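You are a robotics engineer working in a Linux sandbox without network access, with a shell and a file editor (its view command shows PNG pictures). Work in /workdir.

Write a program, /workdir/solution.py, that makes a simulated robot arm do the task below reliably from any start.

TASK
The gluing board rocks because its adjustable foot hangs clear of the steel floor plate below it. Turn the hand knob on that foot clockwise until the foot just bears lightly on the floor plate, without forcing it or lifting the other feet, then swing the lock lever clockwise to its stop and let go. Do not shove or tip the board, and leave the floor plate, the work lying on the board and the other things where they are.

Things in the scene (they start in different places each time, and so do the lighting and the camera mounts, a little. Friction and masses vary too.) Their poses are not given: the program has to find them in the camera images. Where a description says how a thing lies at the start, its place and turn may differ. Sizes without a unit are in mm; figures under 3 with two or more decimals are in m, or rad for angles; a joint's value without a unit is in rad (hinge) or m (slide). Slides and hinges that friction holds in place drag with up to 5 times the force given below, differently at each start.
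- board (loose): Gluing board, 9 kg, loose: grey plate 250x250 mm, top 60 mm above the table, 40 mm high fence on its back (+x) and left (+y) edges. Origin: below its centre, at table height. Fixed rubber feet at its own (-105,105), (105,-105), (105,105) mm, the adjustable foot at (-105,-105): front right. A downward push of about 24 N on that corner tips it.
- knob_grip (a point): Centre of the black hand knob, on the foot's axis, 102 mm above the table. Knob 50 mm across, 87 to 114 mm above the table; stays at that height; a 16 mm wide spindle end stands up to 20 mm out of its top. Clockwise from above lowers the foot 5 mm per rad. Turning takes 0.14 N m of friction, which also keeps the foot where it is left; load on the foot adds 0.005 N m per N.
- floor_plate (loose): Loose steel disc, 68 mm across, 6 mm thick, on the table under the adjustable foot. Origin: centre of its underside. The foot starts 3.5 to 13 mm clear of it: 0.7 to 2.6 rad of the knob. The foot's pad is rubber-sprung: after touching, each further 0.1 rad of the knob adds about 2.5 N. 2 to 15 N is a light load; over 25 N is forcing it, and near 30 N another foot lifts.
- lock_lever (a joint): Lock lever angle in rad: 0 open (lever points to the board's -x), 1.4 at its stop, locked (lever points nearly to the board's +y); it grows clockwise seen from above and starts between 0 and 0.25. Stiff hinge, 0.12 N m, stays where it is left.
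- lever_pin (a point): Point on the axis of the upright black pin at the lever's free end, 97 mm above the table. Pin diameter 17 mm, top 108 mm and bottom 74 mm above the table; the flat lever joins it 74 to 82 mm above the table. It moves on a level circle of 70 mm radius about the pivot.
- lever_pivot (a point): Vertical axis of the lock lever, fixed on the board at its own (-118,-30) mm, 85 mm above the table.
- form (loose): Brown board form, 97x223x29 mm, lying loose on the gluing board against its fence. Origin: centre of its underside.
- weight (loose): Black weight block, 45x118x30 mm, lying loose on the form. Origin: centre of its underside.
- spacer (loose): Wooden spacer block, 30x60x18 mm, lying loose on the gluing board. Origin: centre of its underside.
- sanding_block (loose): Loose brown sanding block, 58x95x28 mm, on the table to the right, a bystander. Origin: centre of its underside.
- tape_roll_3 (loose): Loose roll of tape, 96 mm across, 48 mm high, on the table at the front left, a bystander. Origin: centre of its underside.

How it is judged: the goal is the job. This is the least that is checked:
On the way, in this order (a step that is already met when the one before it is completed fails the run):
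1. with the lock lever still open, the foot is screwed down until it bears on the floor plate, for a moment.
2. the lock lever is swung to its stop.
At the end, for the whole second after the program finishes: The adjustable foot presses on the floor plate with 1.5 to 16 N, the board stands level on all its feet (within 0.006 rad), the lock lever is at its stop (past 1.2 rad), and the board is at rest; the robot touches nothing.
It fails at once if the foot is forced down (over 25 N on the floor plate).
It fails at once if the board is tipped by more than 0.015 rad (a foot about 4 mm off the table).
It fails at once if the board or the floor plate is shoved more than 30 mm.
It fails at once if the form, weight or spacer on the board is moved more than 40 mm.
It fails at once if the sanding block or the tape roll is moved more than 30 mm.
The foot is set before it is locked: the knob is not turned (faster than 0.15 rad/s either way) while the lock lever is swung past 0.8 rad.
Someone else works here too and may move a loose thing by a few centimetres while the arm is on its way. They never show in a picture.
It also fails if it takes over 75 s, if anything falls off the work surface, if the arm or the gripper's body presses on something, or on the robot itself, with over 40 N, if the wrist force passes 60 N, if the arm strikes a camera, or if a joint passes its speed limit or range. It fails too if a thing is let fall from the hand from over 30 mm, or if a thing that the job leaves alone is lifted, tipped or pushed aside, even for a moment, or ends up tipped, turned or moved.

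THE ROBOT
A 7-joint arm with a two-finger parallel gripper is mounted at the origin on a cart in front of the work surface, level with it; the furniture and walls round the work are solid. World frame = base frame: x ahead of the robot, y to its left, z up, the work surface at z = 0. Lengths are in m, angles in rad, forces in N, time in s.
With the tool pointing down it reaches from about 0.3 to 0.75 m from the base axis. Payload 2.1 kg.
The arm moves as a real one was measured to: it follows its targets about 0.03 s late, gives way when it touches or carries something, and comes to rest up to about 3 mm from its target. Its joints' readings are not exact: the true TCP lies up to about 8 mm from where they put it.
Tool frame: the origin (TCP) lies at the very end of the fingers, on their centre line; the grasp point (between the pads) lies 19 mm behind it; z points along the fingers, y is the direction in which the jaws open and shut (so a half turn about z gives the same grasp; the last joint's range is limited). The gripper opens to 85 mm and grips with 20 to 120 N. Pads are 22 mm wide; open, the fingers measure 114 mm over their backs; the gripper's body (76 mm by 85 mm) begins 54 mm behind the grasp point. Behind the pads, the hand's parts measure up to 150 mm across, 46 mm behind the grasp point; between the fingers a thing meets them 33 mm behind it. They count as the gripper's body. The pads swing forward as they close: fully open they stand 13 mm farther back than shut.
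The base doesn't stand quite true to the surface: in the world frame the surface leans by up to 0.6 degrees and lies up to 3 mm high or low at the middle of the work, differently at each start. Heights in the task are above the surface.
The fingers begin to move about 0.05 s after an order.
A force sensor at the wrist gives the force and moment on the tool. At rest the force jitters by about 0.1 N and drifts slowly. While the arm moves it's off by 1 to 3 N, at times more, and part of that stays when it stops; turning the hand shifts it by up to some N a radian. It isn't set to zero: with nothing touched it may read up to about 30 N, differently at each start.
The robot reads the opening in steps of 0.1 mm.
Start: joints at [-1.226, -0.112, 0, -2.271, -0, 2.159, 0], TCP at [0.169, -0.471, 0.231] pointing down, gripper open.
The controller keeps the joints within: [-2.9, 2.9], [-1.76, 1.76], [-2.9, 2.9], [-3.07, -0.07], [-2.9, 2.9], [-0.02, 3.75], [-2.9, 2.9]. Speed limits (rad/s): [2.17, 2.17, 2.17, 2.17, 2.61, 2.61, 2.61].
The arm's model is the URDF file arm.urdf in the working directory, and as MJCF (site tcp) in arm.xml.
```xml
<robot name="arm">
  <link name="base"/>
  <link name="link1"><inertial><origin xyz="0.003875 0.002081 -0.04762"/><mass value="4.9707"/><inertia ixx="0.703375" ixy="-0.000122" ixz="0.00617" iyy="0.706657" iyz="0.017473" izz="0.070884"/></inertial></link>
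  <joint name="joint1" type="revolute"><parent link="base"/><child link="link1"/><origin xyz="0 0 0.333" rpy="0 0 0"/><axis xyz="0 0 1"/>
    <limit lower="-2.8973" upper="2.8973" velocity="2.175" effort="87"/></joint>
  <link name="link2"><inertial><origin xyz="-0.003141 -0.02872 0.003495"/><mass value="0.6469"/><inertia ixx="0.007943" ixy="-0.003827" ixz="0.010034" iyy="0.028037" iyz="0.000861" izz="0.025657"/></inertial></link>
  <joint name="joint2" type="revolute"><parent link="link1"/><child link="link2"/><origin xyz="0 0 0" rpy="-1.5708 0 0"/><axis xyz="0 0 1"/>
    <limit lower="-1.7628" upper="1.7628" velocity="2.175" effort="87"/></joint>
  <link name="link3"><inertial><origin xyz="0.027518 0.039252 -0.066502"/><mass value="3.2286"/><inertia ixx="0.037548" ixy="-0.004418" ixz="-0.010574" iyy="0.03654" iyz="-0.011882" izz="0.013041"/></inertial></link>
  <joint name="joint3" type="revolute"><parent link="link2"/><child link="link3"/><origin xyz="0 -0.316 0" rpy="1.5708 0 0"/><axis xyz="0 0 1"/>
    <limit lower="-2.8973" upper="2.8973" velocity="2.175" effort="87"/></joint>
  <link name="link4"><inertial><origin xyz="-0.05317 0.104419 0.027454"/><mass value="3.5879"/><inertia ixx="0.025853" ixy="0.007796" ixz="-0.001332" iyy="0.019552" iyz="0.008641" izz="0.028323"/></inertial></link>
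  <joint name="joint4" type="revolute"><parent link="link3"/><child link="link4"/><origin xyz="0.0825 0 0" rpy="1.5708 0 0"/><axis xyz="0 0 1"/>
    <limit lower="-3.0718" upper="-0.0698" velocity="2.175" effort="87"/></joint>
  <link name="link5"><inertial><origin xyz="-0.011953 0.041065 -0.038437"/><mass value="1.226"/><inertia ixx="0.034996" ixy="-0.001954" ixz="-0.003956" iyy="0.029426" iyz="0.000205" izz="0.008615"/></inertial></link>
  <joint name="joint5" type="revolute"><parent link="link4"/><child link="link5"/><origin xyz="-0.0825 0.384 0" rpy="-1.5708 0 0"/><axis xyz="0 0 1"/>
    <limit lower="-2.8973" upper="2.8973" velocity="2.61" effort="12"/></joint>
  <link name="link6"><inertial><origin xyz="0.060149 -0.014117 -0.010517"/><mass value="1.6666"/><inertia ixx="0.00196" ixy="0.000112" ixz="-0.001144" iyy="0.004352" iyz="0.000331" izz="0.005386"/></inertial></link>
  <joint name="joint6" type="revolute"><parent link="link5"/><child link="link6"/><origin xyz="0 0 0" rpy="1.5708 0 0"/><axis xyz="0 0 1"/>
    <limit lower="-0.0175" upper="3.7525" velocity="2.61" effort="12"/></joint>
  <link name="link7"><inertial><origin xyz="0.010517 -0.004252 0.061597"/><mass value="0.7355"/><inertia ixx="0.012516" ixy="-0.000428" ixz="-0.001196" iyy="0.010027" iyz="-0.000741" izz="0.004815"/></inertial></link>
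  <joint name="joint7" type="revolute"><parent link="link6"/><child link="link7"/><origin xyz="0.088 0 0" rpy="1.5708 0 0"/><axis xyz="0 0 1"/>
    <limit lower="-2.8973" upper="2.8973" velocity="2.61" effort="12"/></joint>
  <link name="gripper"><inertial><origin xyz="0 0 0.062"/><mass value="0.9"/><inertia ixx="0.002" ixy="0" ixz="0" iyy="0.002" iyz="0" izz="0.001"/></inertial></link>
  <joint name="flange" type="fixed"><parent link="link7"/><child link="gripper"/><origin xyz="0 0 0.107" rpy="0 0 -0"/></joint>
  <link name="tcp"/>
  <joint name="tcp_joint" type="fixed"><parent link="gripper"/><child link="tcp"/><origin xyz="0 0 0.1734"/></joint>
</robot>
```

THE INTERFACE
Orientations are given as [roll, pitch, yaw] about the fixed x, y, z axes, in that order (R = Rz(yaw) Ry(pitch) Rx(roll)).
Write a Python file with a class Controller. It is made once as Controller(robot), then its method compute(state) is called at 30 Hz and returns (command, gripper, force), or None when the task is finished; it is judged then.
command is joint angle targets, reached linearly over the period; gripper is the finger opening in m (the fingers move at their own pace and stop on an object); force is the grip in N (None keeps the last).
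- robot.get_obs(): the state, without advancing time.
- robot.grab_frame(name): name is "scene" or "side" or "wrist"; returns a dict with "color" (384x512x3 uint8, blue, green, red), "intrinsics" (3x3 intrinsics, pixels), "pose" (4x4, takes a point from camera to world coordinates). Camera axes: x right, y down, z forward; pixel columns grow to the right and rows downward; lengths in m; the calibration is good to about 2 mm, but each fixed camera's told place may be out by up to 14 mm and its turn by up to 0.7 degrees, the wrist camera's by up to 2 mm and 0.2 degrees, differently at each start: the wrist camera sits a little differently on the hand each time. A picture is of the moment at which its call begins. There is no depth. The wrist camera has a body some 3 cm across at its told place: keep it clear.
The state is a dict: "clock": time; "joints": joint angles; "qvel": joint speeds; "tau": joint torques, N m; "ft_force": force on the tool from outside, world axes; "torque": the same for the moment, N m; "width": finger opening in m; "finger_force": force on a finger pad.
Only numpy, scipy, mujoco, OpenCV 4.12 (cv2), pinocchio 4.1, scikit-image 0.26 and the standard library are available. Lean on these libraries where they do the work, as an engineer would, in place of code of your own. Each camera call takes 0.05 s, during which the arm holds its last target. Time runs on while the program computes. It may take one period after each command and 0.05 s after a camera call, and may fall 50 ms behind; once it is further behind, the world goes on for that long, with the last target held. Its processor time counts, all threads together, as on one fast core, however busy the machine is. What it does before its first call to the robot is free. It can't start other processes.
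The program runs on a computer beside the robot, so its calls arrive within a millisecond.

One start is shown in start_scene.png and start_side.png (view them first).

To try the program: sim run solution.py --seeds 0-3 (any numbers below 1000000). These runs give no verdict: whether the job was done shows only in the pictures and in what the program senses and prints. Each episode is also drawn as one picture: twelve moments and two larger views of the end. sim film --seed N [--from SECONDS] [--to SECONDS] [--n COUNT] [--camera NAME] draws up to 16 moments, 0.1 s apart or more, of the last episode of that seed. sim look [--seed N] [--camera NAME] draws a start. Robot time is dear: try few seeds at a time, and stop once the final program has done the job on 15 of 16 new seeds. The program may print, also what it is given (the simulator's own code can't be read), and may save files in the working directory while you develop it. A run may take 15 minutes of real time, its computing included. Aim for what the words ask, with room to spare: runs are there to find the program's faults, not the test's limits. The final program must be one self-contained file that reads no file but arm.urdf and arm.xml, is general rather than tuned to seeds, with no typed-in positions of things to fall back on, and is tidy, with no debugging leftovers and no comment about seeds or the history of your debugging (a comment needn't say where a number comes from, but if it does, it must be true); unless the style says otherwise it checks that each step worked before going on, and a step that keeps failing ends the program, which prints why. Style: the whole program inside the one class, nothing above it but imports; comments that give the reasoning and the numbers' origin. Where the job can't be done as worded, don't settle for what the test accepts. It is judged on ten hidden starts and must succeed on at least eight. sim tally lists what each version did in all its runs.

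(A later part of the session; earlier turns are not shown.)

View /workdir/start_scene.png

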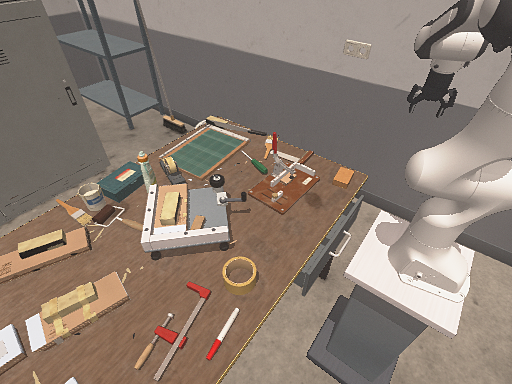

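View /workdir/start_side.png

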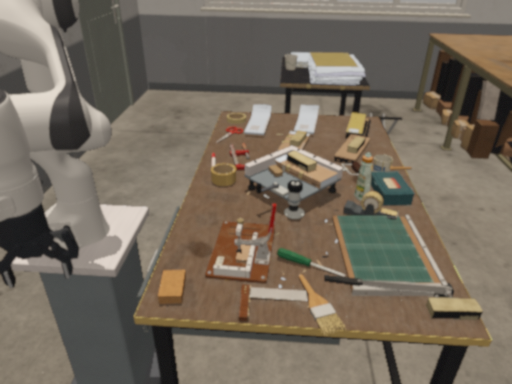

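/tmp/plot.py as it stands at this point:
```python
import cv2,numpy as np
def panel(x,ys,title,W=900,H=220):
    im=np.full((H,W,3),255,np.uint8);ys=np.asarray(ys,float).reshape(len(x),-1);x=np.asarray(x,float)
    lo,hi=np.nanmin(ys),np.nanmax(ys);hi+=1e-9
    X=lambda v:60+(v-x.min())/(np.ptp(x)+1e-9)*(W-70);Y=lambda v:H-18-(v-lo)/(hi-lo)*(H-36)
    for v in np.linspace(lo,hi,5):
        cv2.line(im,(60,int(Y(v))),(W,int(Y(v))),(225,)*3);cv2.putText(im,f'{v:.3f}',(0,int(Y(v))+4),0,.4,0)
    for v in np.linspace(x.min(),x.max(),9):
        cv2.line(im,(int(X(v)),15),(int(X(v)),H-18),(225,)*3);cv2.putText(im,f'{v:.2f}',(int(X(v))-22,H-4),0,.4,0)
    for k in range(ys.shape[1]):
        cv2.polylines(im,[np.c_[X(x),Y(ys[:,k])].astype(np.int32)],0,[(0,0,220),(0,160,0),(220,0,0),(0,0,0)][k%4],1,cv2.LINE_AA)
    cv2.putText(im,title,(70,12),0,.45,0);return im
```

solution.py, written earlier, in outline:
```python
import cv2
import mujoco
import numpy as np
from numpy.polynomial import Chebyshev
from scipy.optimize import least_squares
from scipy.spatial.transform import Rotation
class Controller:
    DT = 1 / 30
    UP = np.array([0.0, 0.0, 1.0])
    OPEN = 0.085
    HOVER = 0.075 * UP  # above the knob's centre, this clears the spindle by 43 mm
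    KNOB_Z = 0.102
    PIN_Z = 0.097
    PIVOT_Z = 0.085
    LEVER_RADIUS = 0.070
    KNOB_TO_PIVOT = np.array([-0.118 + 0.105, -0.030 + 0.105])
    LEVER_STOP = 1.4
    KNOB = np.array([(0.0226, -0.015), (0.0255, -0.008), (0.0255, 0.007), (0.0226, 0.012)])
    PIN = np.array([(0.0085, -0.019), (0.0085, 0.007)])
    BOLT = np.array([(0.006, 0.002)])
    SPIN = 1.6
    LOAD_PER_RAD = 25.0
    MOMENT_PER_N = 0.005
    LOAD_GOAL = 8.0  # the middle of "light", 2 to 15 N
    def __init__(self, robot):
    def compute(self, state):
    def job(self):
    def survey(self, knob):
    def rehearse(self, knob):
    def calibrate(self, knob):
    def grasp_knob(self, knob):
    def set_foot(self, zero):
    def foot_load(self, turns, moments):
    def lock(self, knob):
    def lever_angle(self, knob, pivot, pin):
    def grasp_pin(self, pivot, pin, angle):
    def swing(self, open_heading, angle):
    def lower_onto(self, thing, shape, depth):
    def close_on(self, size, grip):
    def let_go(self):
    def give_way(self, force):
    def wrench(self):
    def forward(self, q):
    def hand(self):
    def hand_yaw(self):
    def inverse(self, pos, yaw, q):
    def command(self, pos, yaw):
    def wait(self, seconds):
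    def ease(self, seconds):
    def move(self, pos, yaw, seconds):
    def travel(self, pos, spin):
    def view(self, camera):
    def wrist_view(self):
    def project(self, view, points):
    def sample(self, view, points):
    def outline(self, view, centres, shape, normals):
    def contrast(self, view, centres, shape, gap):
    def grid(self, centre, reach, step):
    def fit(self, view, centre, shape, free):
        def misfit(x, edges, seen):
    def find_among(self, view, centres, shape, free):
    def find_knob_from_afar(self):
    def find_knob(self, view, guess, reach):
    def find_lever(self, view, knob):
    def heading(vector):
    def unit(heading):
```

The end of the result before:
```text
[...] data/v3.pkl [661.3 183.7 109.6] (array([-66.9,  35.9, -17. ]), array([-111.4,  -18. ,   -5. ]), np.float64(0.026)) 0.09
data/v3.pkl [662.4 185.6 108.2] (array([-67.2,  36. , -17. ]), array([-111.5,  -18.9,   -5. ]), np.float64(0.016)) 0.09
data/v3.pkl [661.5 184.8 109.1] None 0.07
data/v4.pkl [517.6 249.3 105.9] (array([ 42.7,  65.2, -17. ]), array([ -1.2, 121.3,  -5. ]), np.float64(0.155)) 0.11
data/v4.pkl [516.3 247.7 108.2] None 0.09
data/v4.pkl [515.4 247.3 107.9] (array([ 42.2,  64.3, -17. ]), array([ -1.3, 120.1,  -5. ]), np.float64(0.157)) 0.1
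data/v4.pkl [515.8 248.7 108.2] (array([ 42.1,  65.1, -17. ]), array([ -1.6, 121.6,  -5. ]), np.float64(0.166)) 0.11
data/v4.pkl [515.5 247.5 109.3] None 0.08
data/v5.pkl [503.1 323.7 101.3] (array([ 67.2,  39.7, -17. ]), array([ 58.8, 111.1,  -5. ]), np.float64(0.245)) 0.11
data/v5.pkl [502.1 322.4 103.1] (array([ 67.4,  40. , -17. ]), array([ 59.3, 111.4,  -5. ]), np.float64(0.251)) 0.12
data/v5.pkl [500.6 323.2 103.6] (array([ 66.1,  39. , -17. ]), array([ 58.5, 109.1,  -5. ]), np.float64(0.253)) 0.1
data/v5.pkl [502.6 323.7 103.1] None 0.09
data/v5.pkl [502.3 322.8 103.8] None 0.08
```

```bash
cd /workdir; rm data/r*; cat solution.py devlog.py > dev.py; sim run dev.py --seeds 0,3
cat > /tmp/p.py <<'E'
import sys,glob;sys.path.insert(0,'/tmp');sys.path.insert(0,'/workdir')
from plot import *
import pickle
from solution import Controller
from numpy.polynomial import Chebyshev
c=Controller(None)
def load(fn):
    log,fr,ev=pickle.load(open(fn,'rb'))
    for l in log:
        c.state=l;c.yaw=l['yaw'];l['w']=c.wrench();l['hy']=c.hand_yaw();l['hp']=c.hand()[0]
    return log,fr,ev
g=lambda L,k:np.array([l[k] for l in L])
def zero(log):
    L=[l for l in log if l['stack'][1:]==['rehearse','command']][6:]
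    cs=[Chebyshev.fit(g(L,'hy'),x,8) for x in g(L,'w').T];return L,lambda y:np.array([k(y) for k in cs]).T
if __name__=='__main__':
  cols=[]
  for fn in sys.argv[1:]:
    log,fr,ev=load(fn);L,Z=zero(log);P=[panel(-g(L,'hy'),(g(L,'w')-Z(g(L,'hy')))[:,3],'rehearse resid '+fn)]
    i=[k for k,l in enumerate(log) if 'set_foot' in l['stack']]
    if i:
        T=[log[k] for k in i];A=log[i[0]-65:i[-1]+25];w=g(A,'w')-Z(g(A,'hy'));w-=w[5:15].mean(0)
        m=(g(T,'w')-Z(g(T,'hy')))[:,3];x=T[0]['hy']-g(T,'hy')
        P+=[panel(x[x>.06],m[x>.06],'M'),panel(g(A,'clock'),w[:,:3],'F'),panel(g(A,'clock'),(g(A,'hp')-A[0]['hp'])*1e3,'pos'),panel(g(A,'clock'),w[:,3],'M')]
    i=[k for k,l in enumerate(log) if 'swing' in l['stack']]
    if i:
        A=log[i[0]-60:i[-1]+25];w=g(A,'w')-g(A,'w')[0];y=g(A,'hy');P+=[panel(g(A,'clock'),np.c_[w[:,0]*np.cos(y)+w[:,1]*np.sin(y),w[:,0]*np.sin(y)-w[:,1]*np.cos(y),w[:,2]],'lever F rad,tan,z')]
    P+=[P[0]*0]*(6-len(P));cols.append(np.vstack(P))
  cv2.imwrite('/tmp/m.png',np.hstack(cols))
E
python3 /tmp/p.py data/r*
```

View /tmp/m.png

```text
seed 0: ran (49.48 s, 0.05 s of it while the program computed)
  peaks (forces smoothed over 0.04 s; joint_speed as a share of its limit): {'wrist_N': 8.09, 'joint_speed': 0.71}
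  printed:
    3.3 survey (array([0.6658, 0.1852, 0.102 ]), array([0.5973, 0.2216, 0.085 ]), array([0.5515, 0.1665, 0.097 ]))  
    data/r1799220038.5490.pkl
    16.1 calibrate [0.6613 0.1844 0.1091] [-0.0006 -0.0005  0.    ] 
    20.0 lower_onto True  
    21.6 close_on True  0.047725000000000004
    21.6 grasp_knob [0.6613 0.1844 0.1091]  
    Foot set after 2.87 rad, load about 8.3 N.
    31.3 set_foot None  
    34.3 survey (array([0.663 , 0.1849, 0.1091]), array([0.596 , 0.2207, 0.0921]), array([0.5515, 0.1666, 0.1041]))  
    38.3 lower_onto True  
    40.0 close_on True  0.015525
    45.3 swing True  
    48.1 survey (array([0.6629, 0.185 , 0.1091]), array([0.596 , 0.2206, 0.0921]), array([0.5338, 0.253 , 0.1041]))  
    Lever seen at 1.39 rad.
    Done: the foot is set and locked.
seed 3: ran (49.85 s, 0.05 s of it while the program computed)
  peaks (forces smoothed over 0.04 s; joint_speed as a share of its limit): {'wrist_N': 6.98, 'joint_speed': 0.7}
  printed:
    3.7 survey (array([0.5028, 0.3235, 0.102 ]), array([0.5701, 0.3634, 0.085 ]), array([0.5617, 0.4346, 0.097 ]))  
    data/r1799220035.9078.pkl
    16.5 calibrate [0.5012 0.3229 0.1033] [ 0.0002 -0.0008  0.    ] 
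    20.4 lower_onto True  
    22.0 close_on True  0.04784
    22.0 grasp_knob [0.5012 0.3229 0.1033]  
    Foot set after 2.91 rad, load about 8.3 N.
    31.8 set_foot None  
    34.9 survey (array([0.5023, 0.3241, 0.1033]), array([0.5693, 0.3639, 0.0863]), array([0.561 , 0.4348, 0.0983]))  
    38.9 lower_onto True  
    40.6 close_on True  0.01564
    45.8 swing True  
    48.5 survey (array([0.5024, 0.324 , 0.1033]), array([0.5693, 0.3638, 0.0863]), array([0.6318, 0.401 , 0.0983]))  
    Lever seen at 1.40 rad.
    Done: the foot is set and locked.
seed 0 drawn, picture: /workdir/pics/film_10_0.png
seed 3 drawn, picture: /workdir/pics/film_10_3.png
2 run
```

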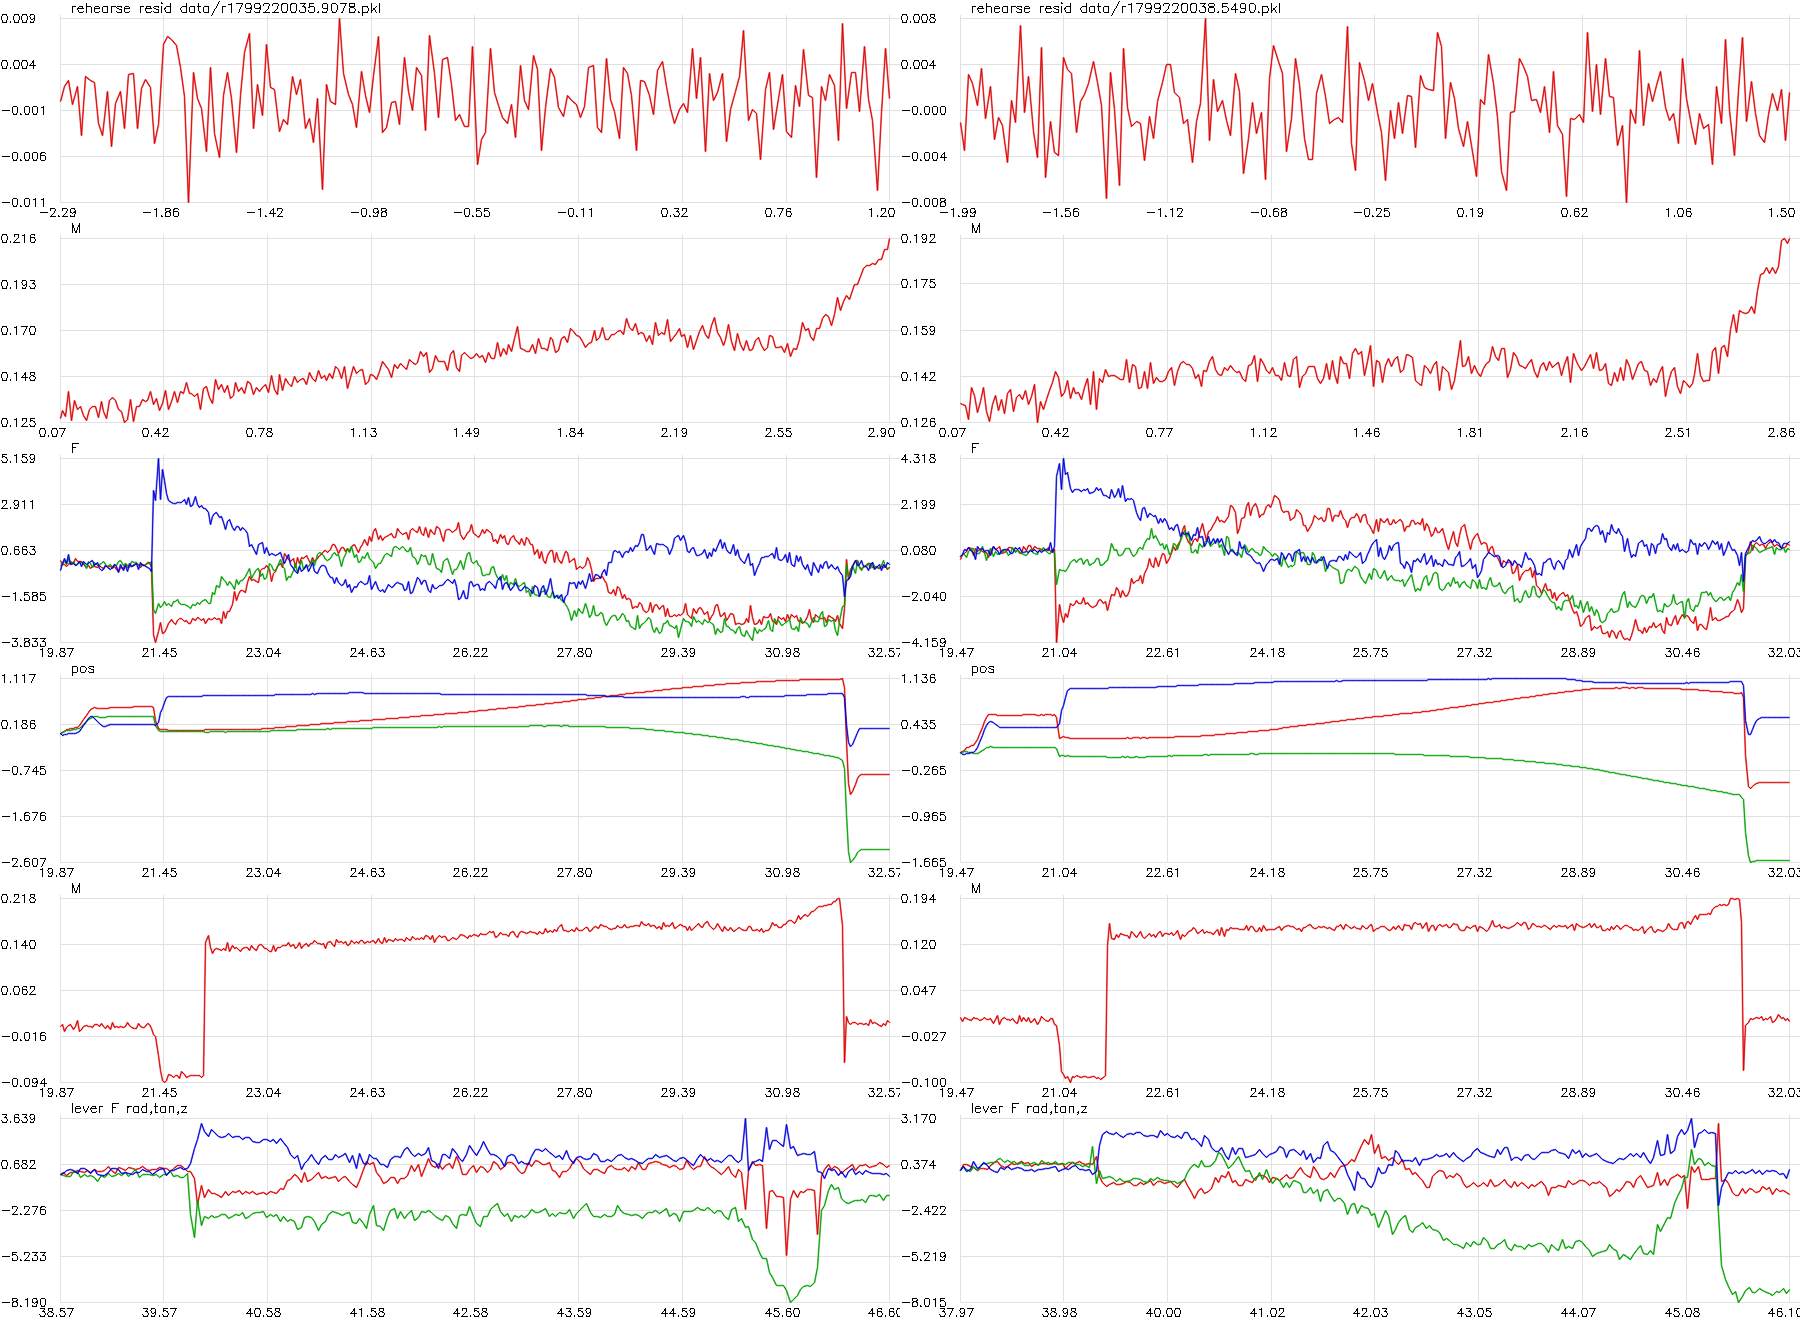

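```bash
cd /workdir; cat > /tmp/q.py <<'E'
from p import *
from scipy.spatial.transform import Rotation as Ro
def dot(st,f,knob):
    class R:
        def grab_frame(s,n):return f
    c.robot=R();c.state=st;v=c.wrist_view();k=c.find_knob(v,knob,.03)
    a=np.arange(0,6.283,.005);P=k+[0,0,.012]+np.linspace(.016,.020,5)[:,None,None]*c.unit(a)
    s=cv2.GaussianBlur(np.tile(c.sample(v,P).mean(0),3)[None],(0,0),15)[0,len(a):2*len(a)];return a[s.argmax()]
if __name__=='__main__':
  cols=[]
  for fn in sys.argv[1:]:
    log,fr,ev=load(fn);L,Z=zero(log)
    knob=[e[2] for e in ev if e[1]=='grasp_knob'][0];t1=[e[0] for e in ev if e[1]=='set_foot'][0]
    pre=[f for f in fr if f[0]['clock']<t1][-2];post=[f for f in fr if f[0]['clock']>t1]
    print(fn,'dot turn',(dot(*pre[:2],knob)-dot(*post[0][:2],knob))%6.283,(dot(*pre[:2],knob)-dot(*post[-1][:2],knob))%6.283)
    cs=[Chebyshev.fit(g(L,'hy'),x,8) for x in g(L,'torque').T]
    i=[k for k,l in enumerate(log) if 'set_foot' in l['stack']];A=log[i[0]-65:i[-1]+25]
    M=g(A,'torque')-np.array([k(g(A,'hy')) for k in cs]).T;M-=M[5:15].mean(0);F=(g(A,'w')-Z(g(A,'hy')))[:,:3];F-=F[5:15].mean(0);t=g(A,'clock')
    tilt=np.array([c.forward(l['joints'])[1][:2,2] for l in A])
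    cols.append(np.vstack([panel(t,F,'F'),panel(t,M,'M'),panel(t,M+np.cross([0,0,.155],F),'M at pads if sensor at flange'),panel(t,tilt*1e3,'tilt'),panel(t,(g(A,'pos')-g(A,'hp'))*1e3,'cmd-pos'),panel(t,g(A,'width').clip(0,.05)*1e3,'width')]))
  cv2.imwrite('/tmp/m.png',np.hstack(cols))
E
cd /workdir; PYTHONPATH=/tmp python3 /tmp/q.py data/r*
```

View /tmp/m.png

View /workdir/pics/film_10_3.png

```text
Traceback (most recent call last):
  File "/tmp/q.py", line 1, in <module>
    from p import *
  File "/tmp/p.py", line 2, in <module>
    from plot import *
  File "/tmp/plot.py", line 1, in <module>
    import cv2,numpy as np
ModuleNotFoundError: No module named 'cv2'
```

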